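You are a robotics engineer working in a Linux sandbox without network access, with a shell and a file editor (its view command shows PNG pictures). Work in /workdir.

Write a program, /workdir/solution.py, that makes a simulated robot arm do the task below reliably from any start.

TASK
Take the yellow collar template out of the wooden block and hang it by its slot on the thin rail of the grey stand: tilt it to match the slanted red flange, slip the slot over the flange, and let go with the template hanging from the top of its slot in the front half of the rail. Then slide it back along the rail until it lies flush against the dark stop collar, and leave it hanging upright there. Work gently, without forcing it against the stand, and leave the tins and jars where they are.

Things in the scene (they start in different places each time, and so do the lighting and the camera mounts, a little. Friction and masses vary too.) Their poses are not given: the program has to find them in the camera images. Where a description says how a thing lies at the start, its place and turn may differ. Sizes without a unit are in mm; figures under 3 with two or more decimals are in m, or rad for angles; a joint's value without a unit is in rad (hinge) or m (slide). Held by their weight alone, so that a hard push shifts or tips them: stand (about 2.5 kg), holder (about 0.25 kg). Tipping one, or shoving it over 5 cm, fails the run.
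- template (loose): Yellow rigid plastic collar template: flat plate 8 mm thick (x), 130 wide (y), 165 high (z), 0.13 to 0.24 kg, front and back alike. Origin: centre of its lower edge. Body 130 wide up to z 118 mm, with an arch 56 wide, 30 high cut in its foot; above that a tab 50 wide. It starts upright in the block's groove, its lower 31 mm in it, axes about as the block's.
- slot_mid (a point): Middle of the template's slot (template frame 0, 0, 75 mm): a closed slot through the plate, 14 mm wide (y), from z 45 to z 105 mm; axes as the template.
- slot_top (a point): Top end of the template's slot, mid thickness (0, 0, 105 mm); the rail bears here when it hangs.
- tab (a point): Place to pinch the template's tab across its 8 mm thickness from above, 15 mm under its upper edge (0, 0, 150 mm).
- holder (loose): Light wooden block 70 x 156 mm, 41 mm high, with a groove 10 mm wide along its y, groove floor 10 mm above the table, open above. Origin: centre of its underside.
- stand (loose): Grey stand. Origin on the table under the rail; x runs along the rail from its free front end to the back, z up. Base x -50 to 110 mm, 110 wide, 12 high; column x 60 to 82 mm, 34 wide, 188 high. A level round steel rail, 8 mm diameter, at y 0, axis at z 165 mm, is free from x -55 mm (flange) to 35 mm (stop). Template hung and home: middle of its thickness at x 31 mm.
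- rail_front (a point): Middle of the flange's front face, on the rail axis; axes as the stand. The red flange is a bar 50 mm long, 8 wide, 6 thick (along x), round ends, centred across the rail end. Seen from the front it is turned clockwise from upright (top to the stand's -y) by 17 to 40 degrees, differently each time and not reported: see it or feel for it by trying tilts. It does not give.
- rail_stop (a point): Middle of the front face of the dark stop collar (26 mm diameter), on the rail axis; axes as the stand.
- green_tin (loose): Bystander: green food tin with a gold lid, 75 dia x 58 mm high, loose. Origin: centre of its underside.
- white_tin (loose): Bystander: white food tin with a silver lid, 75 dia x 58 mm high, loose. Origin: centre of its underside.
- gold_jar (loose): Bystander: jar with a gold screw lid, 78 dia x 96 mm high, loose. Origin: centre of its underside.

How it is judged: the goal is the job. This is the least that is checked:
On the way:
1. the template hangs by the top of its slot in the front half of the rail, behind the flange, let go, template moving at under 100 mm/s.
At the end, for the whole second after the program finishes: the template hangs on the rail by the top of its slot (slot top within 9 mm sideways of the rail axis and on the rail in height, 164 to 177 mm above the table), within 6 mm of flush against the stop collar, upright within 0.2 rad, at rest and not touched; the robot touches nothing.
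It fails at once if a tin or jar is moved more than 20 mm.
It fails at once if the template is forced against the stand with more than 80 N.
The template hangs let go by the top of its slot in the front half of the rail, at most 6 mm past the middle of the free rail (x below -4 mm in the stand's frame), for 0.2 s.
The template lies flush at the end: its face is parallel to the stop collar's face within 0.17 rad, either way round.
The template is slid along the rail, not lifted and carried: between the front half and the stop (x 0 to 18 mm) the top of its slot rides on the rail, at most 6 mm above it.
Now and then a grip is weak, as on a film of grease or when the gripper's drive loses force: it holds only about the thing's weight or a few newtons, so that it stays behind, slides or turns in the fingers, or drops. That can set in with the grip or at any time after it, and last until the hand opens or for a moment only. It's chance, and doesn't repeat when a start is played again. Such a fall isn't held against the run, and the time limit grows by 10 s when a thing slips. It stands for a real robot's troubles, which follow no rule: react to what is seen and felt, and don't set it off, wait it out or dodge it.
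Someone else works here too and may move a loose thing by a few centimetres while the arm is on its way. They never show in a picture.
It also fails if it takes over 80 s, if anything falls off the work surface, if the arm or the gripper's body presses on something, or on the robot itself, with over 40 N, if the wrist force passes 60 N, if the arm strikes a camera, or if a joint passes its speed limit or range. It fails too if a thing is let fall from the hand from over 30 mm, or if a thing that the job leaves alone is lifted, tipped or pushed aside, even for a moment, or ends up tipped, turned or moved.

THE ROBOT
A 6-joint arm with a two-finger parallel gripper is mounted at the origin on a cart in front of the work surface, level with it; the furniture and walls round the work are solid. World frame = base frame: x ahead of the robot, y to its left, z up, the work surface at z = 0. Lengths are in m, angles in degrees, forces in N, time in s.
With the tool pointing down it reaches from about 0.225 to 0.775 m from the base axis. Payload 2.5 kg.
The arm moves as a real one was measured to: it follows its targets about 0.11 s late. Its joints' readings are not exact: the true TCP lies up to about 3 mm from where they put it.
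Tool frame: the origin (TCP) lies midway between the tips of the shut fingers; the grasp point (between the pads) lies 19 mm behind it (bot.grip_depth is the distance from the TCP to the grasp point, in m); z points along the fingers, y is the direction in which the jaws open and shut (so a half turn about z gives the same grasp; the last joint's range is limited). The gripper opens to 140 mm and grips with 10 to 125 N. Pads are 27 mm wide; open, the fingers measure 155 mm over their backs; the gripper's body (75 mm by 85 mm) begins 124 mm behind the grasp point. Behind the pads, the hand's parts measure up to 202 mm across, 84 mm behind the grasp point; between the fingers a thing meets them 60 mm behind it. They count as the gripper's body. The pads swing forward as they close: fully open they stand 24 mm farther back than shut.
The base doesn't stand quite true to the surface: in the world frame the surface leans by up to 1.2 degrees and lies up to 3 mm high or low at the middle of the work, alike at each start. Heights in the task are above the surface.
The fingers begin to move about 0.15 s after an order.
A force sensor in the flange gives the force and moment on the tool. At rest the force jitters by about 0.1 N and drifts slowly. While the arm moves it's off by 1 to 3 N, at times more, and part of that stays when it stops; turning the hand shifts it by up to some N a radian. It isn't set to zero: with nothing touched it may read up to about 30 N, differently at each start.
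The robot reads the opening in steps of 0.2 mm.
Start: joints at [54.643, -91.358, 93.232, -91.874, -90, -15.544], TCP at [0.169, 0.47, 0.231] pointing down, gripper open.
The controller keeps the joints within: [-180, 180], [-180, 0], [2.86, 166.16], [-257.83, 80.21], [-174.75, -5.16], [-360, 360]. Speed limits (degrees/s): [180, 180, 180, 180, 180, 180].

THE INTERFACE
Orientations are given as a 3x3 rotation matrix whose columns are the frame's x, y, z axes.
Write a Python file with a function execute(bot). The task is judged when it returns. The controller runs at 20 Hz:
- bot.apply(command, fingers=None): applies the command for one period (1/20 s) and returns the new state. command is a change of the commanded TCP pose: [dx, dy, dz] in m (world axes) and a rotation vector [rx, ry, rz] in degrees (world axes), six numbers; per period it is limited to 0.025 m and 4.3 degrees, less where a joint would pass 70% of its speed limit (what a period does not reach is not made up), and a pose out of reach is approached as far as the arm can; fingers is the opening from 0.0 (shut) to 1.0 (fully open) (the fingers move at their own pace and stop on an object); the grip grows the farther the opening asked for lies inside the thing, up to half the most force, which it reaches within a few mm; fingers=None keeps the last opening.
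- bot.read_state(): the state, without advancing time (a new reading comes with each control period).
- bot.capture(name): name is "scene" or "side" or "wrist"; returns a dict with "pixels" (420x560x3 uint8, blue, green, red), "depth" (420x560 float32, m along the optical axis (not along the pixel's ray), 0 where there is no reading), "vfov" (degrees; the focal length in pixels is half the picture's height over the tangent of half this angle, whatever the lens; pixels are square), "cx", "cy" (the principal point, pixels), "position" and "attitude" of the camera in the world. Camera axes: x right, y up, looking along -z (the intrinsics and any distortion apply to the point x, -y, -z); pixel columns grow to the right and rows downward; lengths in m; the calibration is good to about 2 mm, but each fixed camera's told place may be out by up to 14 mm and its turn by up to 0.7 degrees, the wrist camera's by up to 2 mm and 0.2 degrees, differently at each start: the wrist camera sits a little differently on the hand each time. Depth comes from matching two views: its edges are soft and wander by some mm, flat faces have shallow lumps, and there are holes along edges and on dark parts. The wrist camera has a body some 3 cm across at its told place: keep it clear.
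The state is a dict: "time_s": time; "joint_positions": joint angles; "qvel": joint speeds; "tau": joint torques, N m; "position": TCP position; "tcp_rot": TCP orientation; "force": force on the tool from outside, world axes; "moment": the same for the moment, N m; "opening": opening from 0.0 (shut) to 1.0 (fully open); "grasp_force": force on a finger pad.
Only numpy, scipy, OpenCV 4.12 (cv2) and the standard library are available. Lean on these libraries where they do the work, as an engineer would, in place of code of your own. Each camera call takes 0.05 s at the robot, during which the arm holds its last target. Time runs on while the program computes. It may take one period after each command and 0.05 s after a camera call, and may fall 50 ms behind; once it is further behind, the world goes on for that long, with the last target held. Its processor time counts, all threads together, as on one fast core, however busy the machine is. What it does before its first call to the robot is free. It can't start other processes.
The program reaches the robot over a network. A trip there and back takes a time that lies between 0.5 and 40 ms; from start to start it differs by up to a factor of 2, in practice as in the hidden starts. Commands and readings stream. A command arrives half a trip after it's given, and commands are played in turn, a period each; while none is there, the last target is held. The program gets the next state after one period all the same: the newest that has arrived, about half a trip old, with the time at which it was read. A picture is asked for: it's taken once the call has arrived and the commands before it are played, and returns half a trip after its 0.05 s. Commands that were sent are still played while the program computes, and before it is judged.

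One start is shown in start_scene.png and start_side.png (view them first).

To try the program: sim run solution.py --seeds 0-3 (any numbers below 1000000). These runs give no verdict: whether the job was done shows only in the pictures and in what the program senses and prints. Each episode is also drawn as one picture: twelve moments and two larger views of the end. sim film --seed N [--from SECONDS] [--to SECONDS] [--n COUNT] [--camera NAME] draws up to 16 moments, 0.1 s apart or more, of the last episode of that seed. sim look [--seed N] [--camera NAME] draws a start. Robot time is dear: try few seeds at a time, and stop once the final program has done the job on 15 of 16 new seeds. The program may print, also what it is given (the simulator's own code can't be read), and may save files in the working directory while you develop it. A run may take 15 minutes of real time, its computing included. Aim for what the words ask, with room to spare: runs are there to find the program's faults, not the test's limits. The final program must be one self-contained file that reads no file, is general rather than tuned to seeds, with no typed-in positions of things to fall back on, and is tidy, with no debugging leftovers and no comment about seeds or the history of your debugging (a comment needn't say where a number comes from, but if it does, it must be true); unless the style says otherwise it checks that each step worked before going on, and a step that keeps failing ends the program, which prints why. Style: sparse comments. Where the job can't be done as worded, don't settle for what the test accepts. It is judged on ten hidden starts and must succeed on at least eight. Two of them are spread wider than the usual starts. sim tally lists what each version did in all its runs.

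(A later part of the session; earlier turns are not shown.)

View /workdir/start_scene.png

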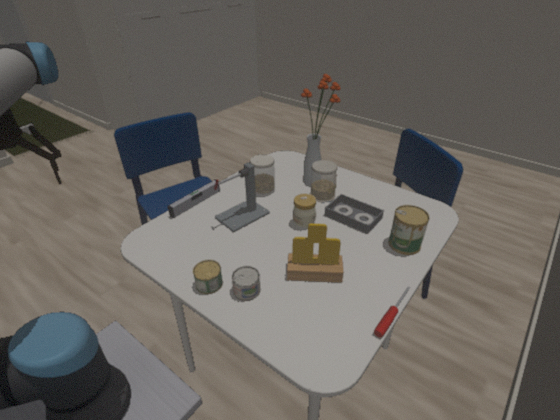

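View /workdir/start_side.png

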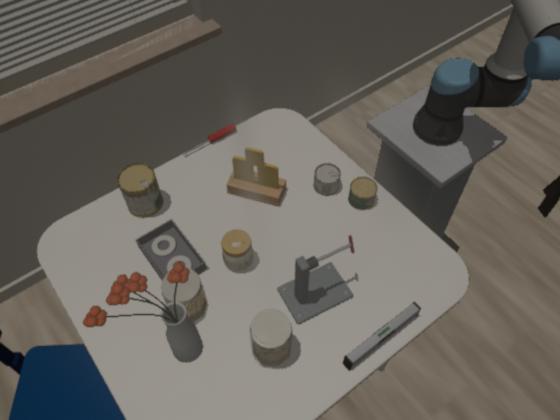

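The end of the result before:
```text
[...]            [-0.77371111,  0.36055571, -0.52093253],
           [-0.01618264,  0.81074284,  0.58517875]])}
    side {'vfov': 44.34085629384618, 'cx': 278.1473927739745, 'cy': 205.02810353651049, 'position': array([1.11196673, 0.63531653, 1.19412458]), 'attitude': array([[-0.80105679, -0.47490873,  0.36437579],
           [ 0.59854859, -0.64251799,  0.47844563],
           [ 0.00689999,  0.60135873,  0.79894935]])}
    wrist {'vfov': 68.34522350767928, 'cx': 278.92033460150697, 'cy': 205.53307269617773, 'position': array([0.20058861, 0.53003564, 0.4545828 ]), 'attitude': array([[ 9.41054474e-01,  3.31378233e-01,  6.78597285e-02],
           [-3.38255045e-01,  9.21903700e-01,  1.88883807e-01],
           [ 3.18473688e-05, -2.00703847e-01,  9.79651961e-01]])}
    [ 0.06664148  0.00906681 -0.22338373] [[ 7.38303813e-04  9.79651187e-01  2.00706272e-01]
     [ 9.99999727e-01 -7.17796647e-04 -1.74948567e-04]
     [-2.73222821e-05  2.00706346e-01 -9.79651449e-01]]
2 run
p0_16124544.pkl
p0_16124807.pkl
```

```bash
cd /workdir; cat > v0.py <<'E'
import pickle,glob,cv2,numpy as np
def cloud(c):
    h,w=c['depth'].shape; f=h/2/np.tan(np.radians(c['vfov'])/2)
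    u,v=np.meshgrid(np.arange(w),np.arange(h)); d=c['depth']
    P=np.dstack([(u-c['cx'])/f*d,-(v-c['cy'])/f*d,-d])
    return P@c['attitude'].T+c['position']
if __name__=='__main__':
  D=pickle.load(open(sorted(glob.glob('d/p0*'))[0],'rb'))
  rows=[]
  for n in('scene','side','wrist'):
    c=D[n];P=cloud(c)
    z=cv2.applyColorMap(np.clip((P[...,2]+.02)/.22*255,0,255).astype('u1'),cv2.COLORMAP_TURBO); z[c['depth']==0]=0
    rows.append(np.vstack([c['pixels'],z]))
  cv2.imwrite('m.png',np.hstack(rows))
  # top-down
  out=[]
  for n in('scene','side'):
    c=D[n];P=cloud(c);m=(c['depth']>0)&(P[...,2]>-.03);p=P[m];col=c['pixels'][m];o=np.argsort(p[:,2])
    im=np.zeros((800,800,3),'u1')
    for q,k in zip(p[o],col[o]): cv2.circle(im,(int(400-q[1]*800),int(800-(q[0]-.1)*800)),1,[int(min(255,1.5*x)) for x in k],-1)
    out.append(im)
  cv2.imwrite('m2.png',np.hstack(out))
E
python3 v0.py
```

View /workdir/m.png

View /workdir/m2.png

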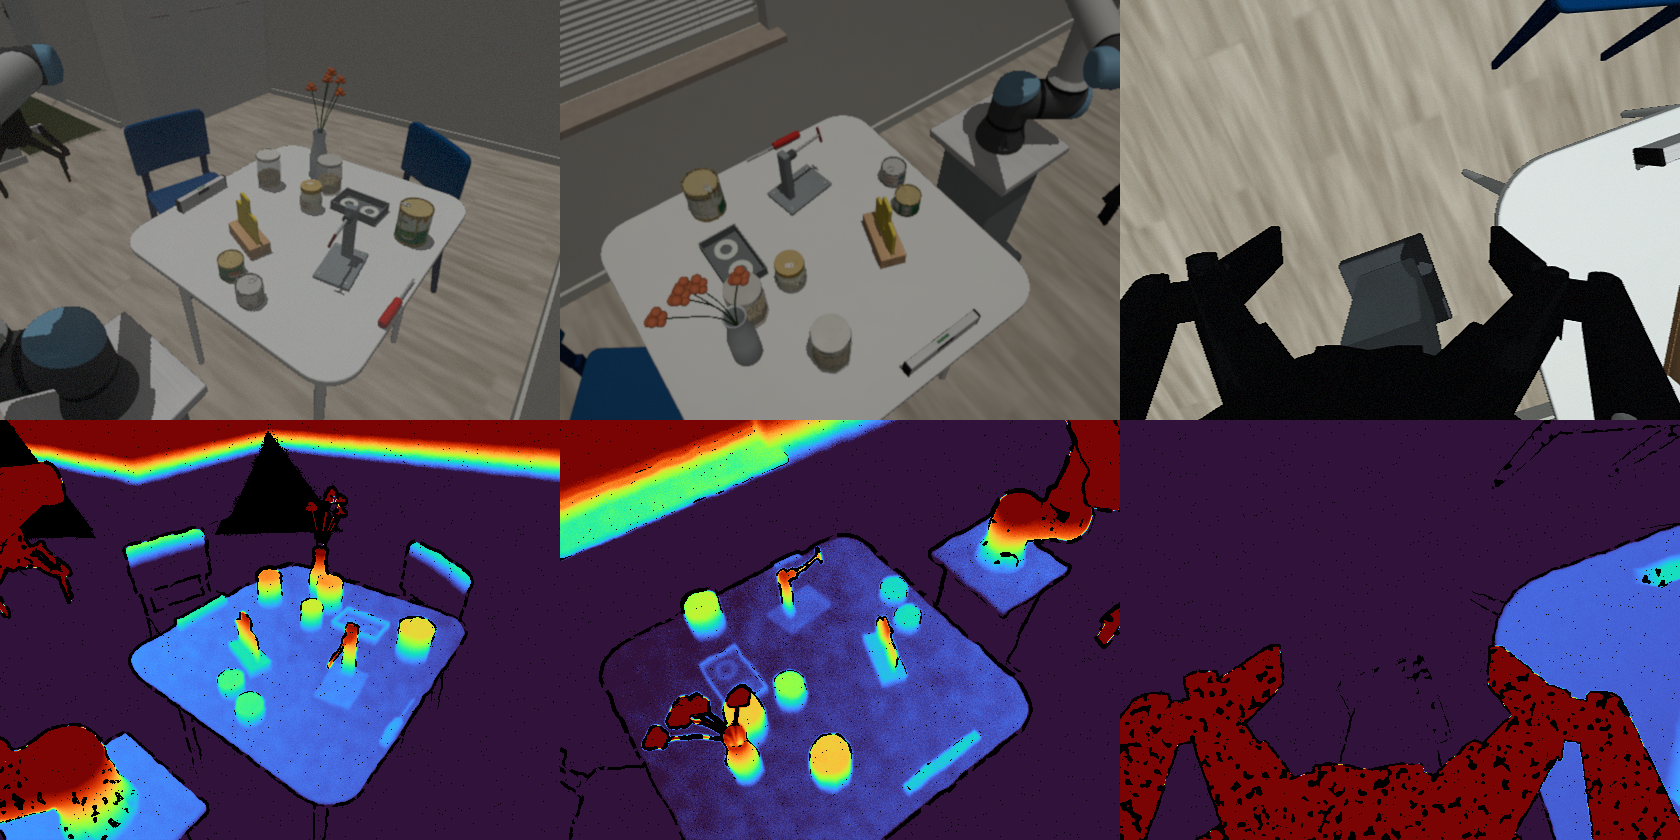

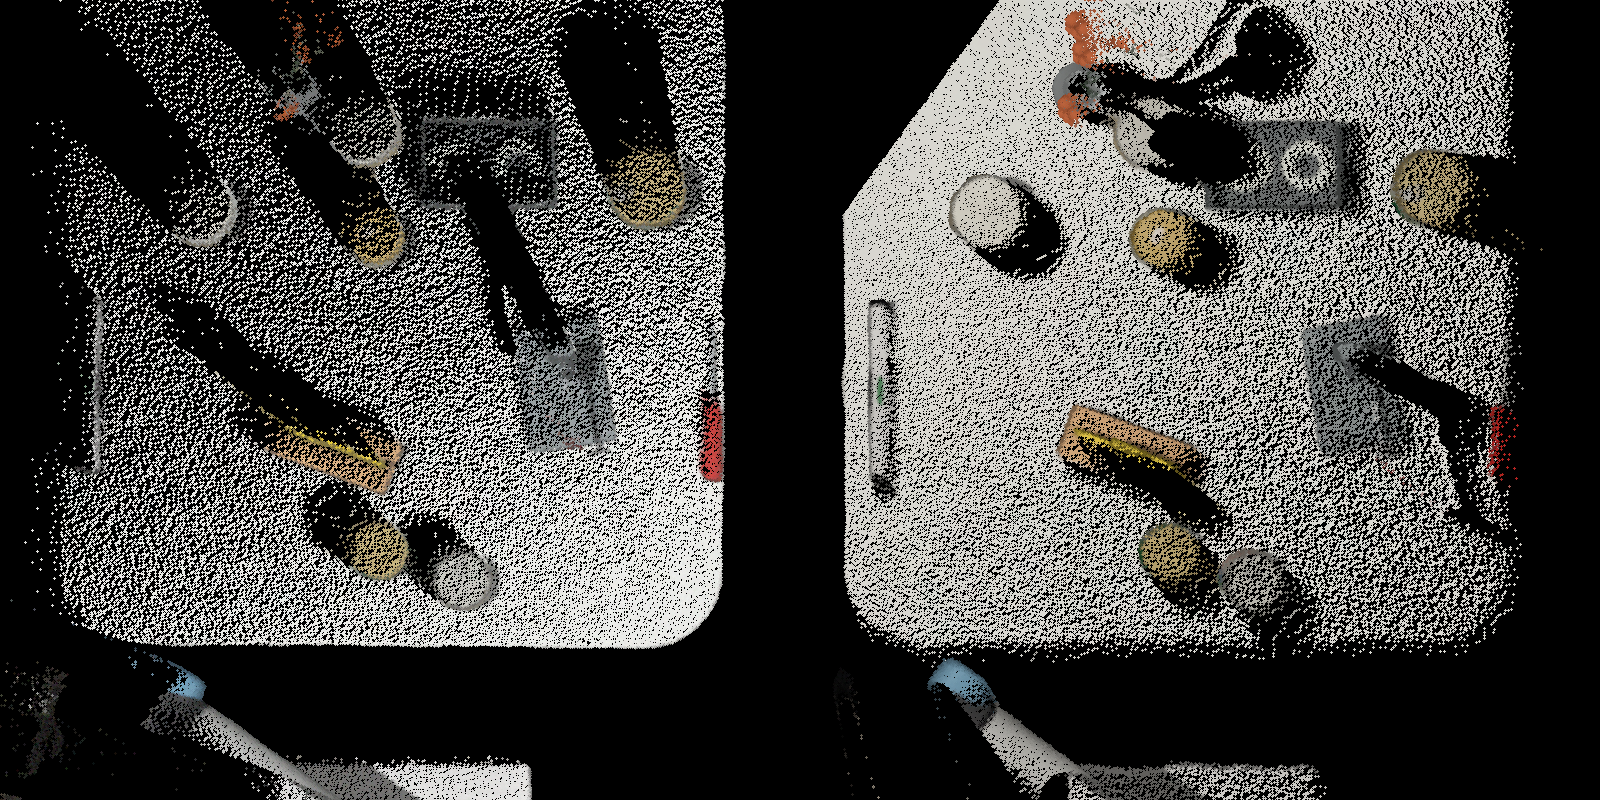

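```bash
cd /workdir; cat > base.py <<'E'
import cv2
import numpy as np
from scipy import ndimage
from scipy.optimize import least_squares
from scipy.spatial.transform import Rotation

cv2.setNumThreads(1)
DT = 0.05
MM = 0.001

def pose(p=(0, 0, 0), R=np.eye(3)):
    T = np.eye(4); T[:3, :3], T[:3, 3] = R, p
    return T
def shift(x=0., y=0., z=0.): return pose((x, y, z))
def turn(axis, deg): return pose(R=Rotation.from_euler(axis, deg, degrees=True).as_matrix())
def carry(T, pts): return np.asarray(pts) @ T[:3, :3].T + T[:3, 3]
inv = np.linalg.inv
def rotvec(R): return Rotation.from_matrix(R).as_rotvec(degrees=True)

class View:
    def __init__(self, shot):
        self.bgr, self.depth = shot["pixels"], shot["depth"]
        self.f = self.depth.shape[0] / 2 / np.tan(np.radians(shot["vfov"]) / 2)
        self.c = np.array([shot["cx"], shot["cy"]])
        self.T = pose(shot["position"], np.asarray(shot["attitude"]) * [1, -1, -1])
    def cloud(self):
        v, u = np.indices(self.depth.shape)
        rays = np.dstack([(u - self.c[0]) / self.f, (v - self.c[1]) / self.f, np.ones(u.shape)])
        return carry(self.T, rays * self.depth[..., None])
    def project(self, pts):
        q = carry(inv(self.T), pts)
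        return self.c + self.f * q[..., :2] / q[..., 2:]
    def yellow(self):
        h, s, v = cv2.split(cv2.cvtColor(cv2.GaussianBlur(self.bgr,(3,3),0), cv2.COLOR_BGR2HSV))
        return (h >= 20) & (h <= 33) & (s > 175) & (v > 35)

def table_frame(view):
    p = view.cloud()[view.depth > 0][::7]
    p = p[(np.abs(p[:, 2]) < 0.05) & (p[:, 0] > 0.3) & (p[:, 0] < 1.0) & (np.abs(p[:, 1]) < 0.45)]
    A = np.c_[p[:, :2], np.ones(len(p))]
    k = np.array([0, 0, np.median(p[:, 2])])
    for tol in (0.02, 0.01, 0.005, 0.003, 0.003):
        near = np.abs(A @ k - p[:, 2]) < tol
        k = np.linalg.lstsq(A[near], p[near, 2], rcond=None)[0]
    n = np.array([-k[0], -k[1], 1]); n /= np.linalg.norm(n)
    return pose((0, 0, k[2]), Rotation.align_vectors([n], [[0, 0, 1]])[0].as_matrix())

def clusters(p, cell=0.008):
    ij = ((p[:, :2] - p[:, :2].min(0)) / cell).astype(int)
    g = np.zeros(ij.max(0) + 1, bool); g[tuple(ij.T)] = True
    lab, n = ndimage.label(ndimage.binary_dilation(g), np.ones((3, 3)))
    lab = lab[tuple(ij.T)]
    return sorted((p[lab == i + 1] for i in range(n)), key=len, reverse=True)

def rough(view):
    W = table_frame(view)
    P = carry(inv(W), view.cloud())
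    ok = (view.depth > 0) & (P[..., 0] > 0.2) & (np.hypot(P[..., 0], P[..., 1]) < 0.95) & (P[..., 2] > -0.01) & (np.abs(P[...,1])<0.55)
    y = view.yellow()
    t = clusters(P[ok & y & (P[..., 2] > 0.05)])[0]
    m = np.median(t[:, :2], 0); ax = np.linalg.svd(t[:, :2] - m, full_matrices=False)[2][1]
    ax *= np.sign(ax @ m)
    tm = (*m, np.degrees(np.arctan2(ax[1], ax[0])), len(t))
    p = P[ok & ~ndimage.binary_dilation(y, iterations=2)]
    best = []
    for c in clusters(p[(p[:, 2] > 0.165) & (p[:, 2] < 0.3)]):
        if len(c) < 15 or np.percentile(c[:, 2], 95) > 0.205: continue
        top = np.median(c[c[:, 2] > np.percentile(c[:, 2], 60), :2], 0)
        near = p[(np.linalg.norm(p[:, :2] - top, axis=1) < 0.16) & (p[:, 2] < 0.022)]
        for a in range(-180, 180, 4):
            T = shift(*top) @ turn('z', a) @ shift(-0.071)
            q = carry(inv(T), near)
            ins = (np.abs(q[:, 0] - 0.03) < 0.08) & (np.abs(q[:, 1]) < 0.055)
            best.append((np.where(q[ins, 2] > 0.006, 1, -1).sum(), T[0, 3], T[1, 3], a))
    return W, tm, sorted(best)[-1]

class Arm:
    def __init__(self, bot):
        self.bot = bot
        self.state = bot.read_state()
        self.target = self.tcp()
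    def tcp(self): return pose(self.state["position"], self.state["tcp_rot"])
    def step(self, T=None, fingers=None):
        T = self.target if T is None else T
        cmd = np.r_[T[:3, 3] - self.target[:3, 3], rotvec(T[:3, :3] @ self.target[:3, :3].T)]
        self.state = self.bot.apply(cmd, fingers); self.target = T
    def wait(self, s, fingers=None):
        for _ in range(round(s / DT)): self.step(fingers=fingers)
    def move(self, T, v=0.25, w=50, fingers=None):
        A = self.target; d = T[:3, 3] - A[:3, 3]; r = rotvec(T[:3, :3] @ A[:3, :3].T)
        n = int(max(np.linalg.norm(d) / v, np.linalg.norm(r) / w) * 1.5 / DT) + 5
        for s in np.arange(1, n + 1) / n:
            s = s * s * (3 - 2 * s)
            self.step(pose(A[:3, 3] + s * d, Rotation.from_rotvec(s * r, degrees=True).as_matrix() @ A[:3, :3]), fingers)
E
cat > t1.py <<'E'
from base import *
import pickle,glob
for f in sorted(glob.glob('d/p0*')):
    D=pickle.load(open(f,'rb'))
    for n in('scene','side'):
        W,t,s=rough(View(D[n])); print(n,W[:3,2].round(4),(W[2,3]+W[2,0]*.55).round(4),np.round(t,3),np.round(s,3))
E
python3 t1.py
```

```text
scene [ 0.0134 -0.0175  0.9998] 0.0108 [  0.541   0.086 -28.396   2.   ] [ 1.191e+03  5.860e-01 -2.100e-01  8.000e+00]
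side [ 0.0172 -0.0137  0.9998] -0.0073 [ 5.4100e-01  1.0000e-01 -1.9616e+01  4.5400e+02] [ 1.178e+03  5.900e-01 -1.960e-01  1.200e+01]
scene [ 0.0049 -0.0159  0.9999] 0.002 [ 6.0200e-01 -1.7400e-01  4.4089e+01  1.1190e+03] [ 8.19e+02  4.48e-01  2.42e-01 -1.20e+01]
side [ 0.0121 -0.0045  0.9999] 0.0031 [ 6.010e-01 -1.750e-01  4.346e+01  8.280e+02] [1.403e+03 4.490e-01 2.420e-01 0.000e+00]
```

```bash
cd /workdir; cat > p1.py <<'E'
import pickle,time
def execute(bot):
    arm=Arm(bot); L=[]; 
    def snap(tag,names=('wrist',)):
        arm.wait(0.4)
        for n in names: L.append((tag,n,bot.capture(n),arm.state,arm.target))
        print(tag,round(arm.state['time_s'],2),((arm.tcp()-arm.target)[:3,3]*1e3).round(2),arm.state['force'].round(1),arm.state['joint_positions'].round(0),round(arm.state['opening']*140,1))
    snap('start',('scene','side'))
    W,t,s=rough(View(L[1][2]))
    S=shift(s[1],s[2])@turn('z',s[3]); H=shift(t[0],t[1])@turn('z',t[2])
    down=turn('x',180)
    arm.move(shift(z=.1)@arm.target)
    arm.move(S@shift(-.06,0,.28)@turn('z',90)@down,w=80); snap('s_top')
    arm.move(S@shift(-.16,0,.22)@turn('z',90)@down); snap('s_front')
    arm.move(S@shift(-.10,0,.22)@turn('y',-25)@turn('z',90)@down); snap('s_obl')
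    arm.move(S@shift(-.10,0,.22)@turn('y',-25)@turn('x',30)@turn('z',90)@down); snap('s_obl2')
    arm.move(S@shift(-.10,0,.28)@turn('z',90)@down)
    arm.move(H@shift(-.12,0,.28)@turn('z',90)@down); 
    arm.move(H@shift(-.06,0,.22)@turn('y',-25)@turn('z',90)@down); snap('t_obl')
    arm.move(H@shift(0,0,.22)@turn('z',90)@down,fingers=.45); snap('t_top')
    v=View(L[-1][2]); P=v.cloud()[v.yellow()&(v.depth>0)]; 
    if len(P)>50:
        q=carry(inv(H),P); top=q[q[:,2]>.16]; print(len(top),np.median(top,0),np.percentile(top[:,1],[2,98]))
        H=H@shift(np.median(top[:,0]),np.percentile(top[:,1],[2,98]).mean())
    arm.move(H@shift(0,0,.141)@turn('z',90)@down,v=.1); snap('t_pre')
    arm.wait(1.2,0.); snap('t_grip')
    arm.move(shift(z=.16)@arm.target,v=.15); snap('t_lift',('wrist','scene','side'))
    G=shift(0,0,.056)@turn('z',90)@down
    arm.move(S@shift(-.11,0,.24)@G); snap('i_up',('wrist','scene','side'))
    arm.move(S@shift(-.11,0,.175)@turn('x',28)@G); snap('i_tilt',('wrist','scene','side'))
    pickle.dump(L,open('d/p1_%d.pkl'%(time.time()*1000%1e8),'wb'))
E
cat base.py p1.py > run.py; sim run run.py --seeds 0-1
cat > v1.py <<'E'
import pickle,glob,cv2,numpy as np,sys
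L=pickle.load(open(sys.argv[1],'rb'))
ims=[]
for tag,n,c,*_ in L:
    if n=='wrist':
        im=c['pixels'].copy(); cv2.putText(im,tag,(5,20),0,.7,(0,0,255),2); ims.append(im)
while len(ims)%3: ims.append(0*im)
cv2.imwrite(sys.argv[2],np.vstack([np.hstack(ims[i:i+3]) for i in range(0,len(ims),3)]))
E
set -- d/p1*; python3 v1.py $1 m.png;  python3 v1.py $2 m2.png
```

View /workdir/m.png

View /workdir/m2.png

```text
seed 0: ran (29.92 s)
  peaks (forces smoothed over 0.04 s; joint_speed as a share of its limit): {'wrist_N': 3.7, 'joint_speed': 0.35}
  printed:
    start 0.38 [-0.01  0.01  0.01] [  5.2   9.1 -15.7] [ 55. -91.  93. -92. -90. -16.] 139.9
    s_top 6.71 [-0.01  0.01  0.  ] [ -1.7   9.1 -15.7] [ -35.  -80.   74.  -84.  -90. -141.] 139.9
    s_front 8.09 [-0.    0.    0.02] [ -0.8   9.  -15.3] [ -44.  -91.   95.  -94.  -90. -150.] 139.9
    s_obl 9.53 [-0.01 -0.    0.01] [ -0.7   8.8 -16.2] [ -54.  -98.  108. -109.  -67. -158.] 139.9
    s_obl2 11.16 [ 0.01 -0.01 -0.01] [ -3.2   7.8 -11.7] [ -58.  -76.   82.  -70.  -61. -178.] 139.9
    t_obl 16.45 [-0.02  0.02 -0.  ] [  4.8   9.4 -16. ] [   5. -106.  117. -125. -100.  -67.] 139.9
    t_top 17.88 [ 0.   -0.   -0.02] [  3.8   9.9 -16.4] [ -4. -84.  88. -93. -90. -74.] 63.1
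    395 [ 0.00919398 -0.00875385  0.17741139] [-0.03391523  0.01368095]
    t_pre 19.82 [-0.    0.01  0.01] [  5.3  10.  -14.8] [  -5.  -82.   97. -105.  -90.  -75.] 63.1
    t_grip 21.5 [0.04 0.02 0.05] [  5.4  10.1 -14.9] [  -5.  -82.   97. -105.  -90.  -75.] 7.6
    t_lift 23.84 [-0.    0.01 -0.01] [  4.9   9.  -15.7] [ -5. -83.  75. -81. -90. -75.] 0.0
    i_up 26.65 [-0.01  0.   -0.  ] [ -1.7   8.3 -15.8] [ -39.  -86.   78.  -82.  -90. -145.] 0.0
    i_tilt 28.35 [-0.   -0.01 -0.01] [ -1.2   8.  -10.7] [ -49.  -65.   61.  -61.  -78. -157.] 0.0
seed 1: ran (28.87 s)
  peaks (forces smoothed over 0.04 s; joint_speed as a share of its limit): {'wrist_N': 3.3, 'joint_speed': 0.37}
  printed:
    start 0.39 [-0.01  0.01 -0.01] [ 1.2 -9.3 -4.1] [ 55. -91.  93. -92. -90. -16.] 139.9
    s_top 3.94 [ 0.   -0.    0.01] [ 3.  -6.5 -4.8] [ 15. -97.  91. -84. -90. -75.] 139.9
    s_front 5.33 [0.   0.   0.01] [ 3.3 -6.8 -3.1] [  19. -109.  109.  -90.  -90.  -71.] 139.9
    s_obl 6.75 [-0.01  0.   -0.  ] [ 0.9 -6.7 -2.1] [  25. -118.  124. -120. -100.  -68.] 139.9
    s_obl2 8.32 [ 0.01 -0.02 -0.  ] [ 1.7 -9.  -3.7] [ -18. -135.  135. -104.  -54. -110.] 139.9
    t_obl 14.5 [-0.01 -0.01 -0.  ] [ 1.5 -3.8 -2.3] [ -49.  -84.   91.  -96.  -65. -183.] 139.9
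    t_top 15.97 [ 0.01  0.02 -0.01] [ 3.3 -2.  -4.2] [ -29.  -74.   75.  -91.  -90. -162.] 63.1
    412 [-0.00165374 -0.00204221  0.17438189] [-0.02713908  0.02068972]
    t_pre 17.85 [-0.01  0.01 -0.01] [ 4.2 -1.9 -3.7] [ -29.  -72.   84. -102.  -90. -162.] 63.1
    t_grip 19.52 [ 0.14 -0.04  0.2 ] [ 4.3 -2.3 -2.1] [ -29.  -72.   84. -102.  -90. -162.] 6.0
    t_lift 21.86 [-0.06  0.03 -0.22] [ 4.2 -1.7 -5.6] [ -29.  -72.   61.  -79.  -90. -162.] 6.0
    i_up 25.68 [-0.08 -0.02 -0.13] [ 3.3 -7.3 -6.3] [  17. -103.   94.  -81.  -90.  -73.] 6.0
    i_tilt 27.34 [-0.09 -0.08 -0.13] [ 3.5 -9.2 -7.9] [ -14. -114.  116.  -84.  -63. -106.] 6.0
seed 0 drawn, picture: /workdir/pics/film_4_0.png
seed 1 drawn, picture: /workdir/pics/film_4_1.png
2 run
```

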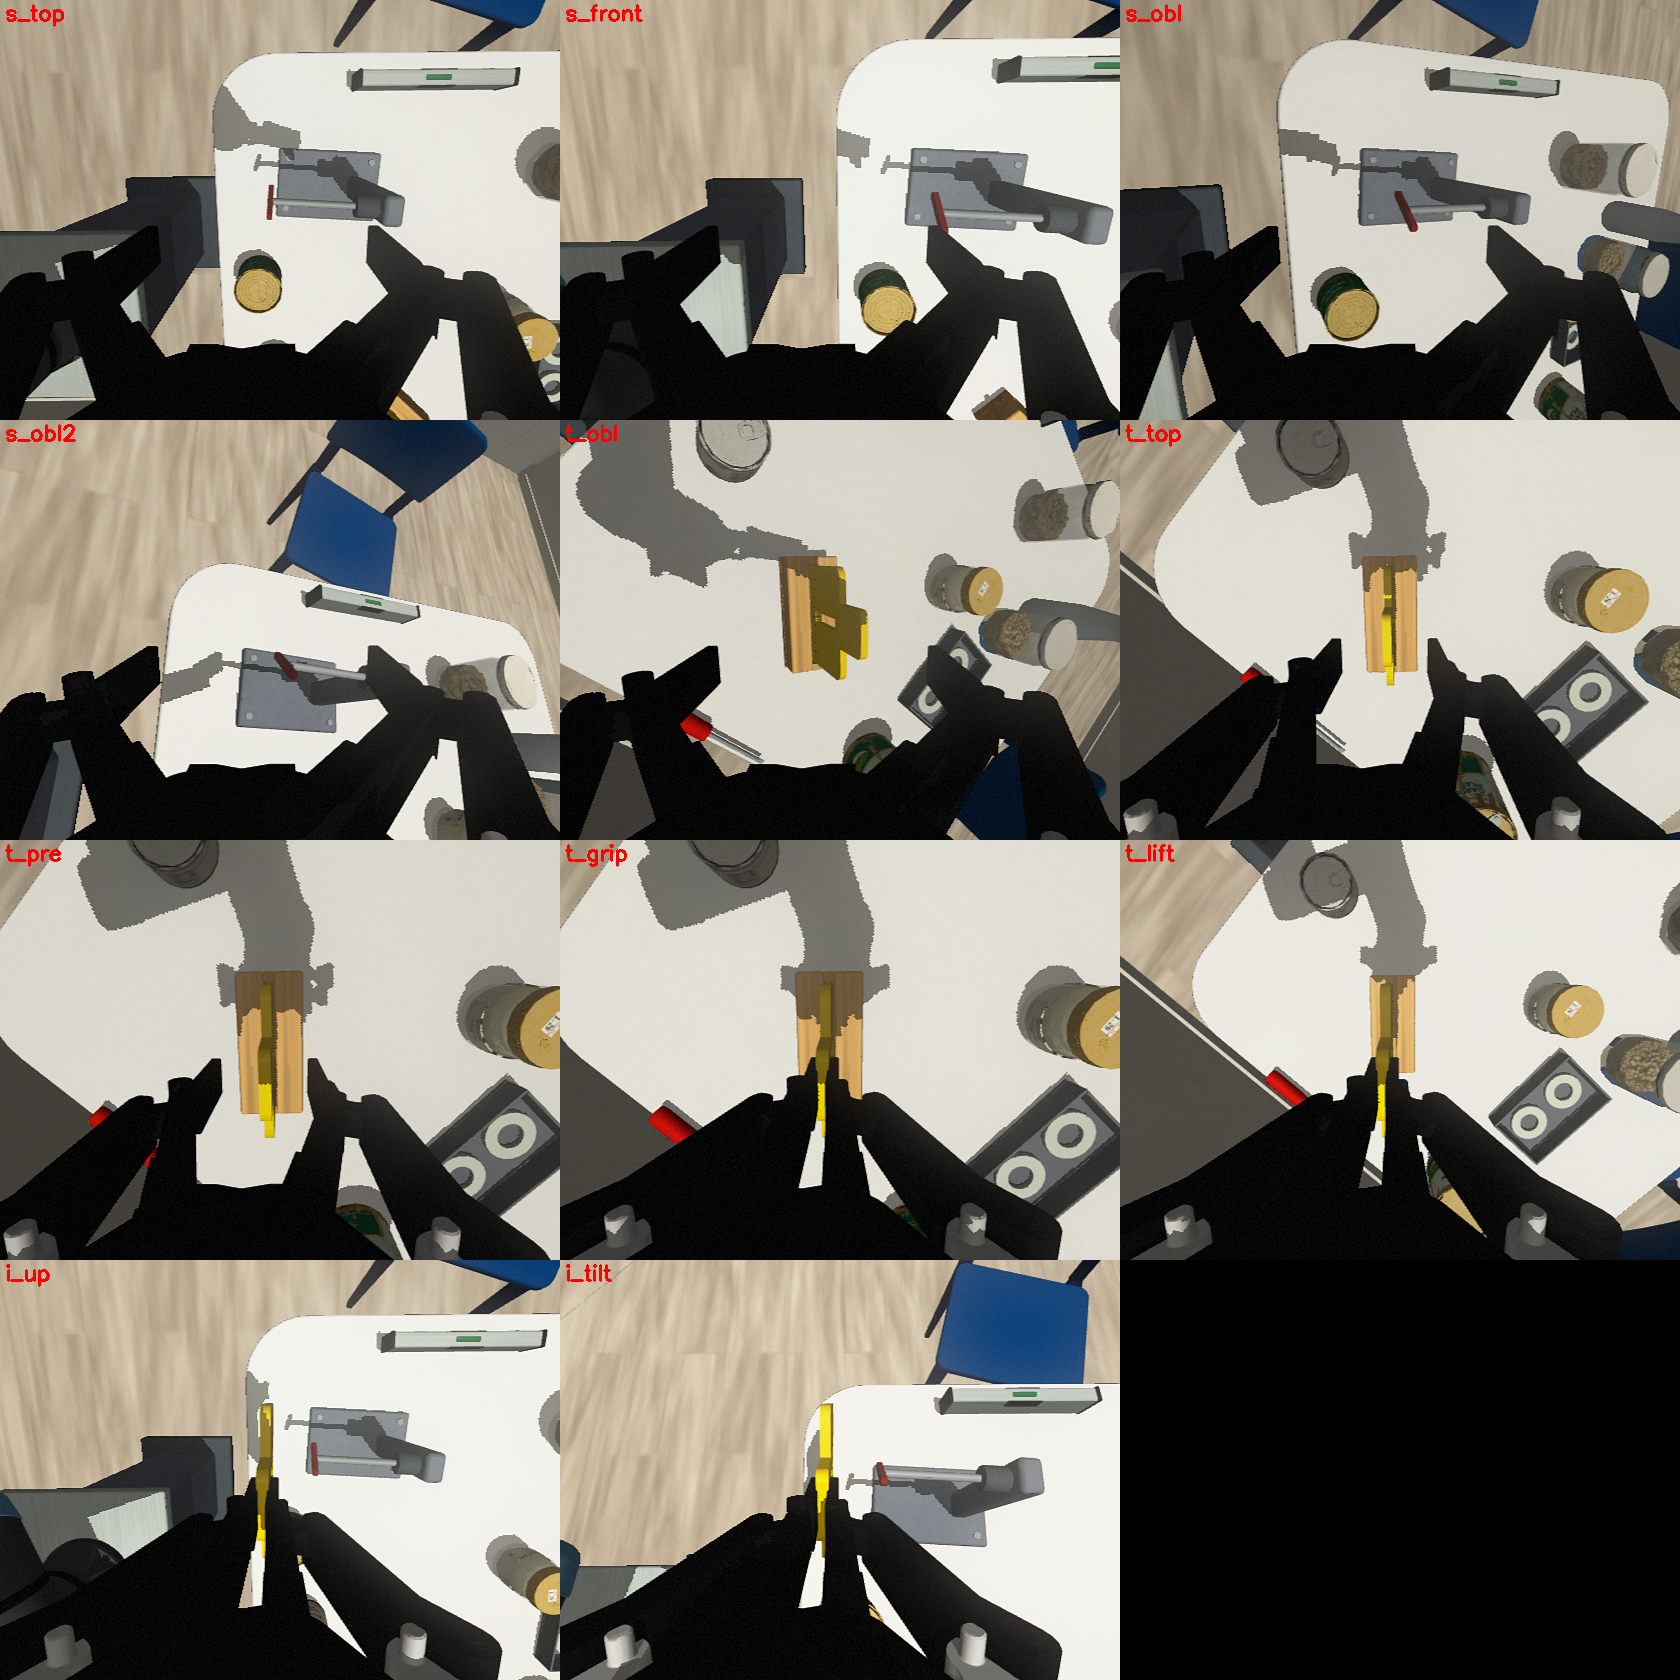

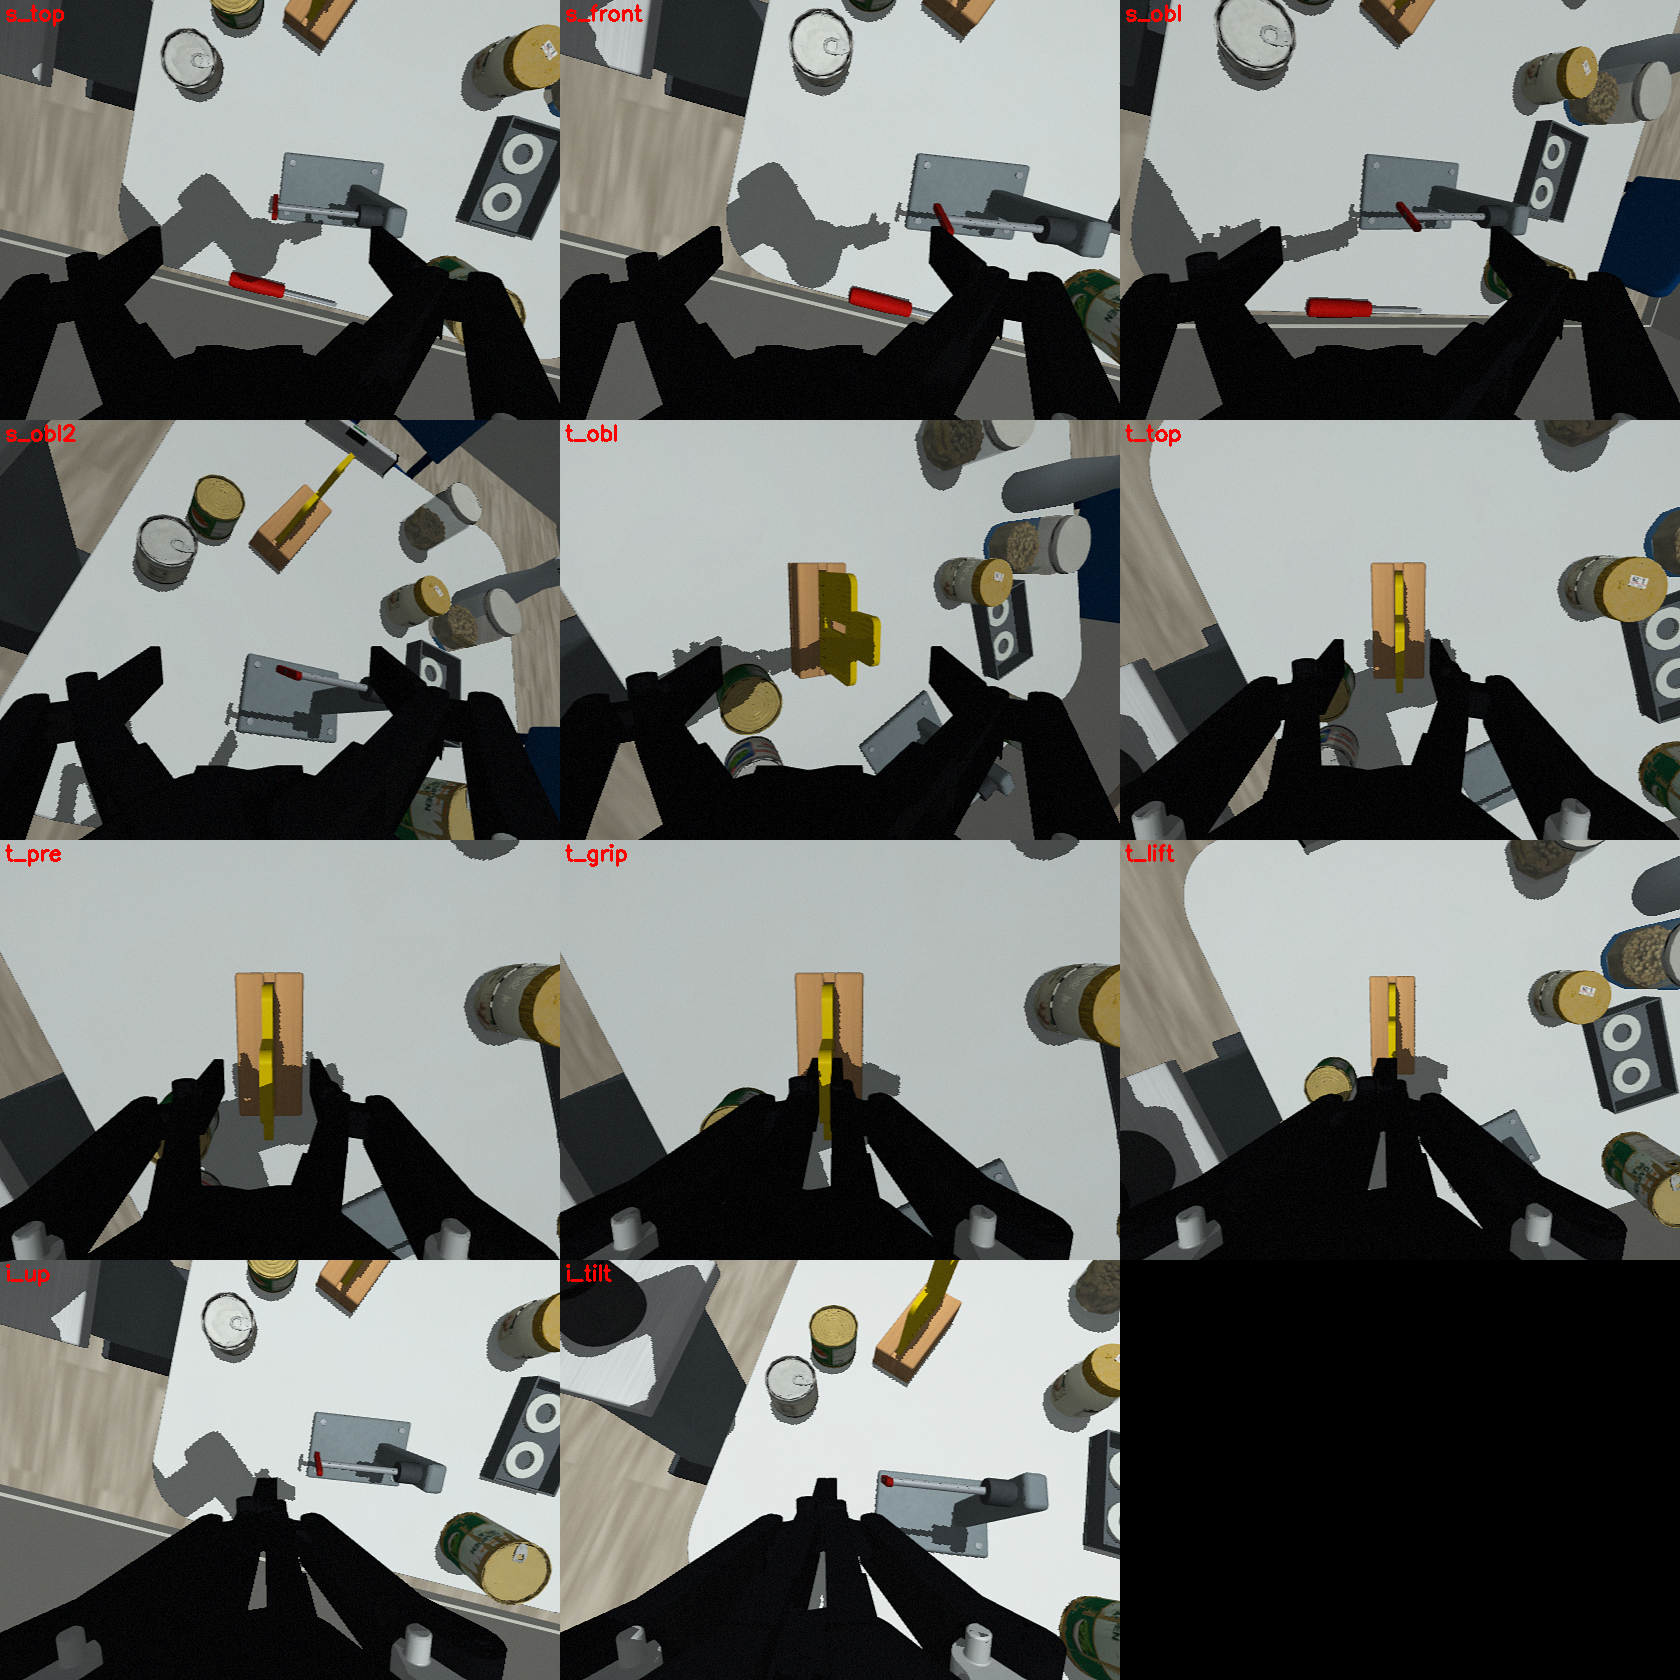

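```bash
cd /workdir; ls -lt d; cat > v2.py <<'E'
from base import *
import pickle,glob
fs=sorted(glob.glob('d/p1*'))
L=pickle.load(open(fs[0],'rb')); D={(t,n):c for t,n,c,*_ in L}
def crop(t,x,y,w=160,h=120,k=4):
    v=View(D[t,'wrist']); z=v.cloud()[...,2]
    zz=cv2.applyColorMap(np.clip((z+.01)/.32*255,0,255).astype('u1'),cv2.COLORMAP_TURBO); zz[v.depth==0]=0
    return np.hstack([cv2.resize(a[y:y+h,x:x+w],None,fx=k,fy=k,interpolation=0) for a in (v.bgr,zz)])
cv2.imwrite('m.png',np.vstack([crop('s_top',255,135),crop('s_obl',230,135),crop('t_obl',200,140),crop('i_tilt',240,130,h=180)]))
print(D['s_top','wrist']['vfov'],D['s_top','wrist']['cx'])
for f in fs:
    L=pickle.load(open(f,'rb'))
    for t,n,c,*_ in L:
        v=View(c); W=table_frame(v); print(t,n,W[:3,2].round(4),(W[2,3]-W[0,2]*.55).round(4))
E
python3 v2.py
```

View /workdir/m.png

View /workdir/pics/film_4_1.png

```text
total 70784
-rw-r--r-- 1 agent agent 31296245 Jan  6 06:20 p1_16428609.pkl
-rw-r--r-- 1 agent agent 31296245 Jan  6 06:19 p1_16395821.pkl
-rw-r--r-- 1 agent agent  4940985 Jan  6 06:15 p0_16124807.pkl
-rw-r--r-- 1 agent agent  4940985 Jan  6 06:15 p0_16124544.pkl
68.34522350767928 278.92033460150697
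start scene [ 0.0043 -0.0155  0.9999] 0.0021
start side [ 0.013  -0.0048  0.9999] 0.0031
s_top wrist [ 0.0066 -0.0062  1.    ] 0.0017
s_front wrist [ 0.0068 -0.0061  1.    ] 0.002
s_obl wrist [ 0.0067 -0.0031  1.    ] 0.002
s_obl2 wrist [ 0.004  -0.0025  1.    ] 0.0018
t_obl wrist [ 0.0065 -0.0023  1.    ] -0.0011
t_top wrist [ 0.0075 -0.0044  1.    ] 0.0008
t_pre wrist [ 0.0073 -0.0043  1.    ] 0.001
t_grip wrist [ 0.0073 -0.0043  1.    ] 0.001
t_lift wrist [ 0.0073 -0.0043  1.    ] 0.0006
t_lift scene [ 0.0053 -0.0153  0.9999] 0.002
t_lift side [ 0.0129 -0.0056  0.9999] 0.003
i_up wrist [ 0.0068 -0.006   1.    ] 0.0018
i_up scene [ 0.0053 -0.0155  0.9999] 0.002
i_up side [ 0.013  -0.0049  0.9999] 0.003
i_tilt wrist [ 0.0043 -0.0055  1.    ] 0.0019
i_tilt scene [ 0.0053 -0.0154  0.9999] 0.0021
i_tilt side [ 0.0129 -0.0058  0.9999] 0.003
start scene [ 0.0134 -0.0177  0.9998] 0.0108
start side [ 0.0166 -0.0131  0.9998] -0.0073
s_top wrist [ 0.0099 -0.0046  0.9999] 0.0015
s_front wrist [ 0.0106 -0.0047  0.9999] 0.0011
s_obl wrist [ 0.0102 -0.0016  0.9999] 0.0003
s_obl2 wrist [ 0.0059 -0.0025  1.    ] -0.0001
t_obl wrist [ 0.0099 -0.0038  0.9999] 0.0026
t_top wrist [ 0.0087 -0.0066  0.9999] 0.0023
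t_pre wrist [ 0.0087 -0.0067  0.9999] 0.0024
t_grip wrist [ 0.0088 -0.0067  0.9999] 0.0023
t_lift wrist [ 0.0086 -0.0066  0.9999] 0.0022
t_lift scene [ 0.0136 -0.0182  0.9997] 0.0109
t_lift side [ 0.0173 -0.0128  0.9998] -0.0072
i_up wrist [ 0.0103 -0.0045  0.9999] 0.0012
i_up scene [ 0.0143 -0.018   0.9997] 0.0108
i_up side [ 0.0168 -0.0132  0.9998] -0.0073
i_tilt wrist [ 0.0065 -0.0058  1.    ] 0.0009
i_tilt scene [ 0.0137 -0.0177  0.9997] 0.0108
i_tilt side [ 0.0169 -0.0126  0.9998] -0.0072
```

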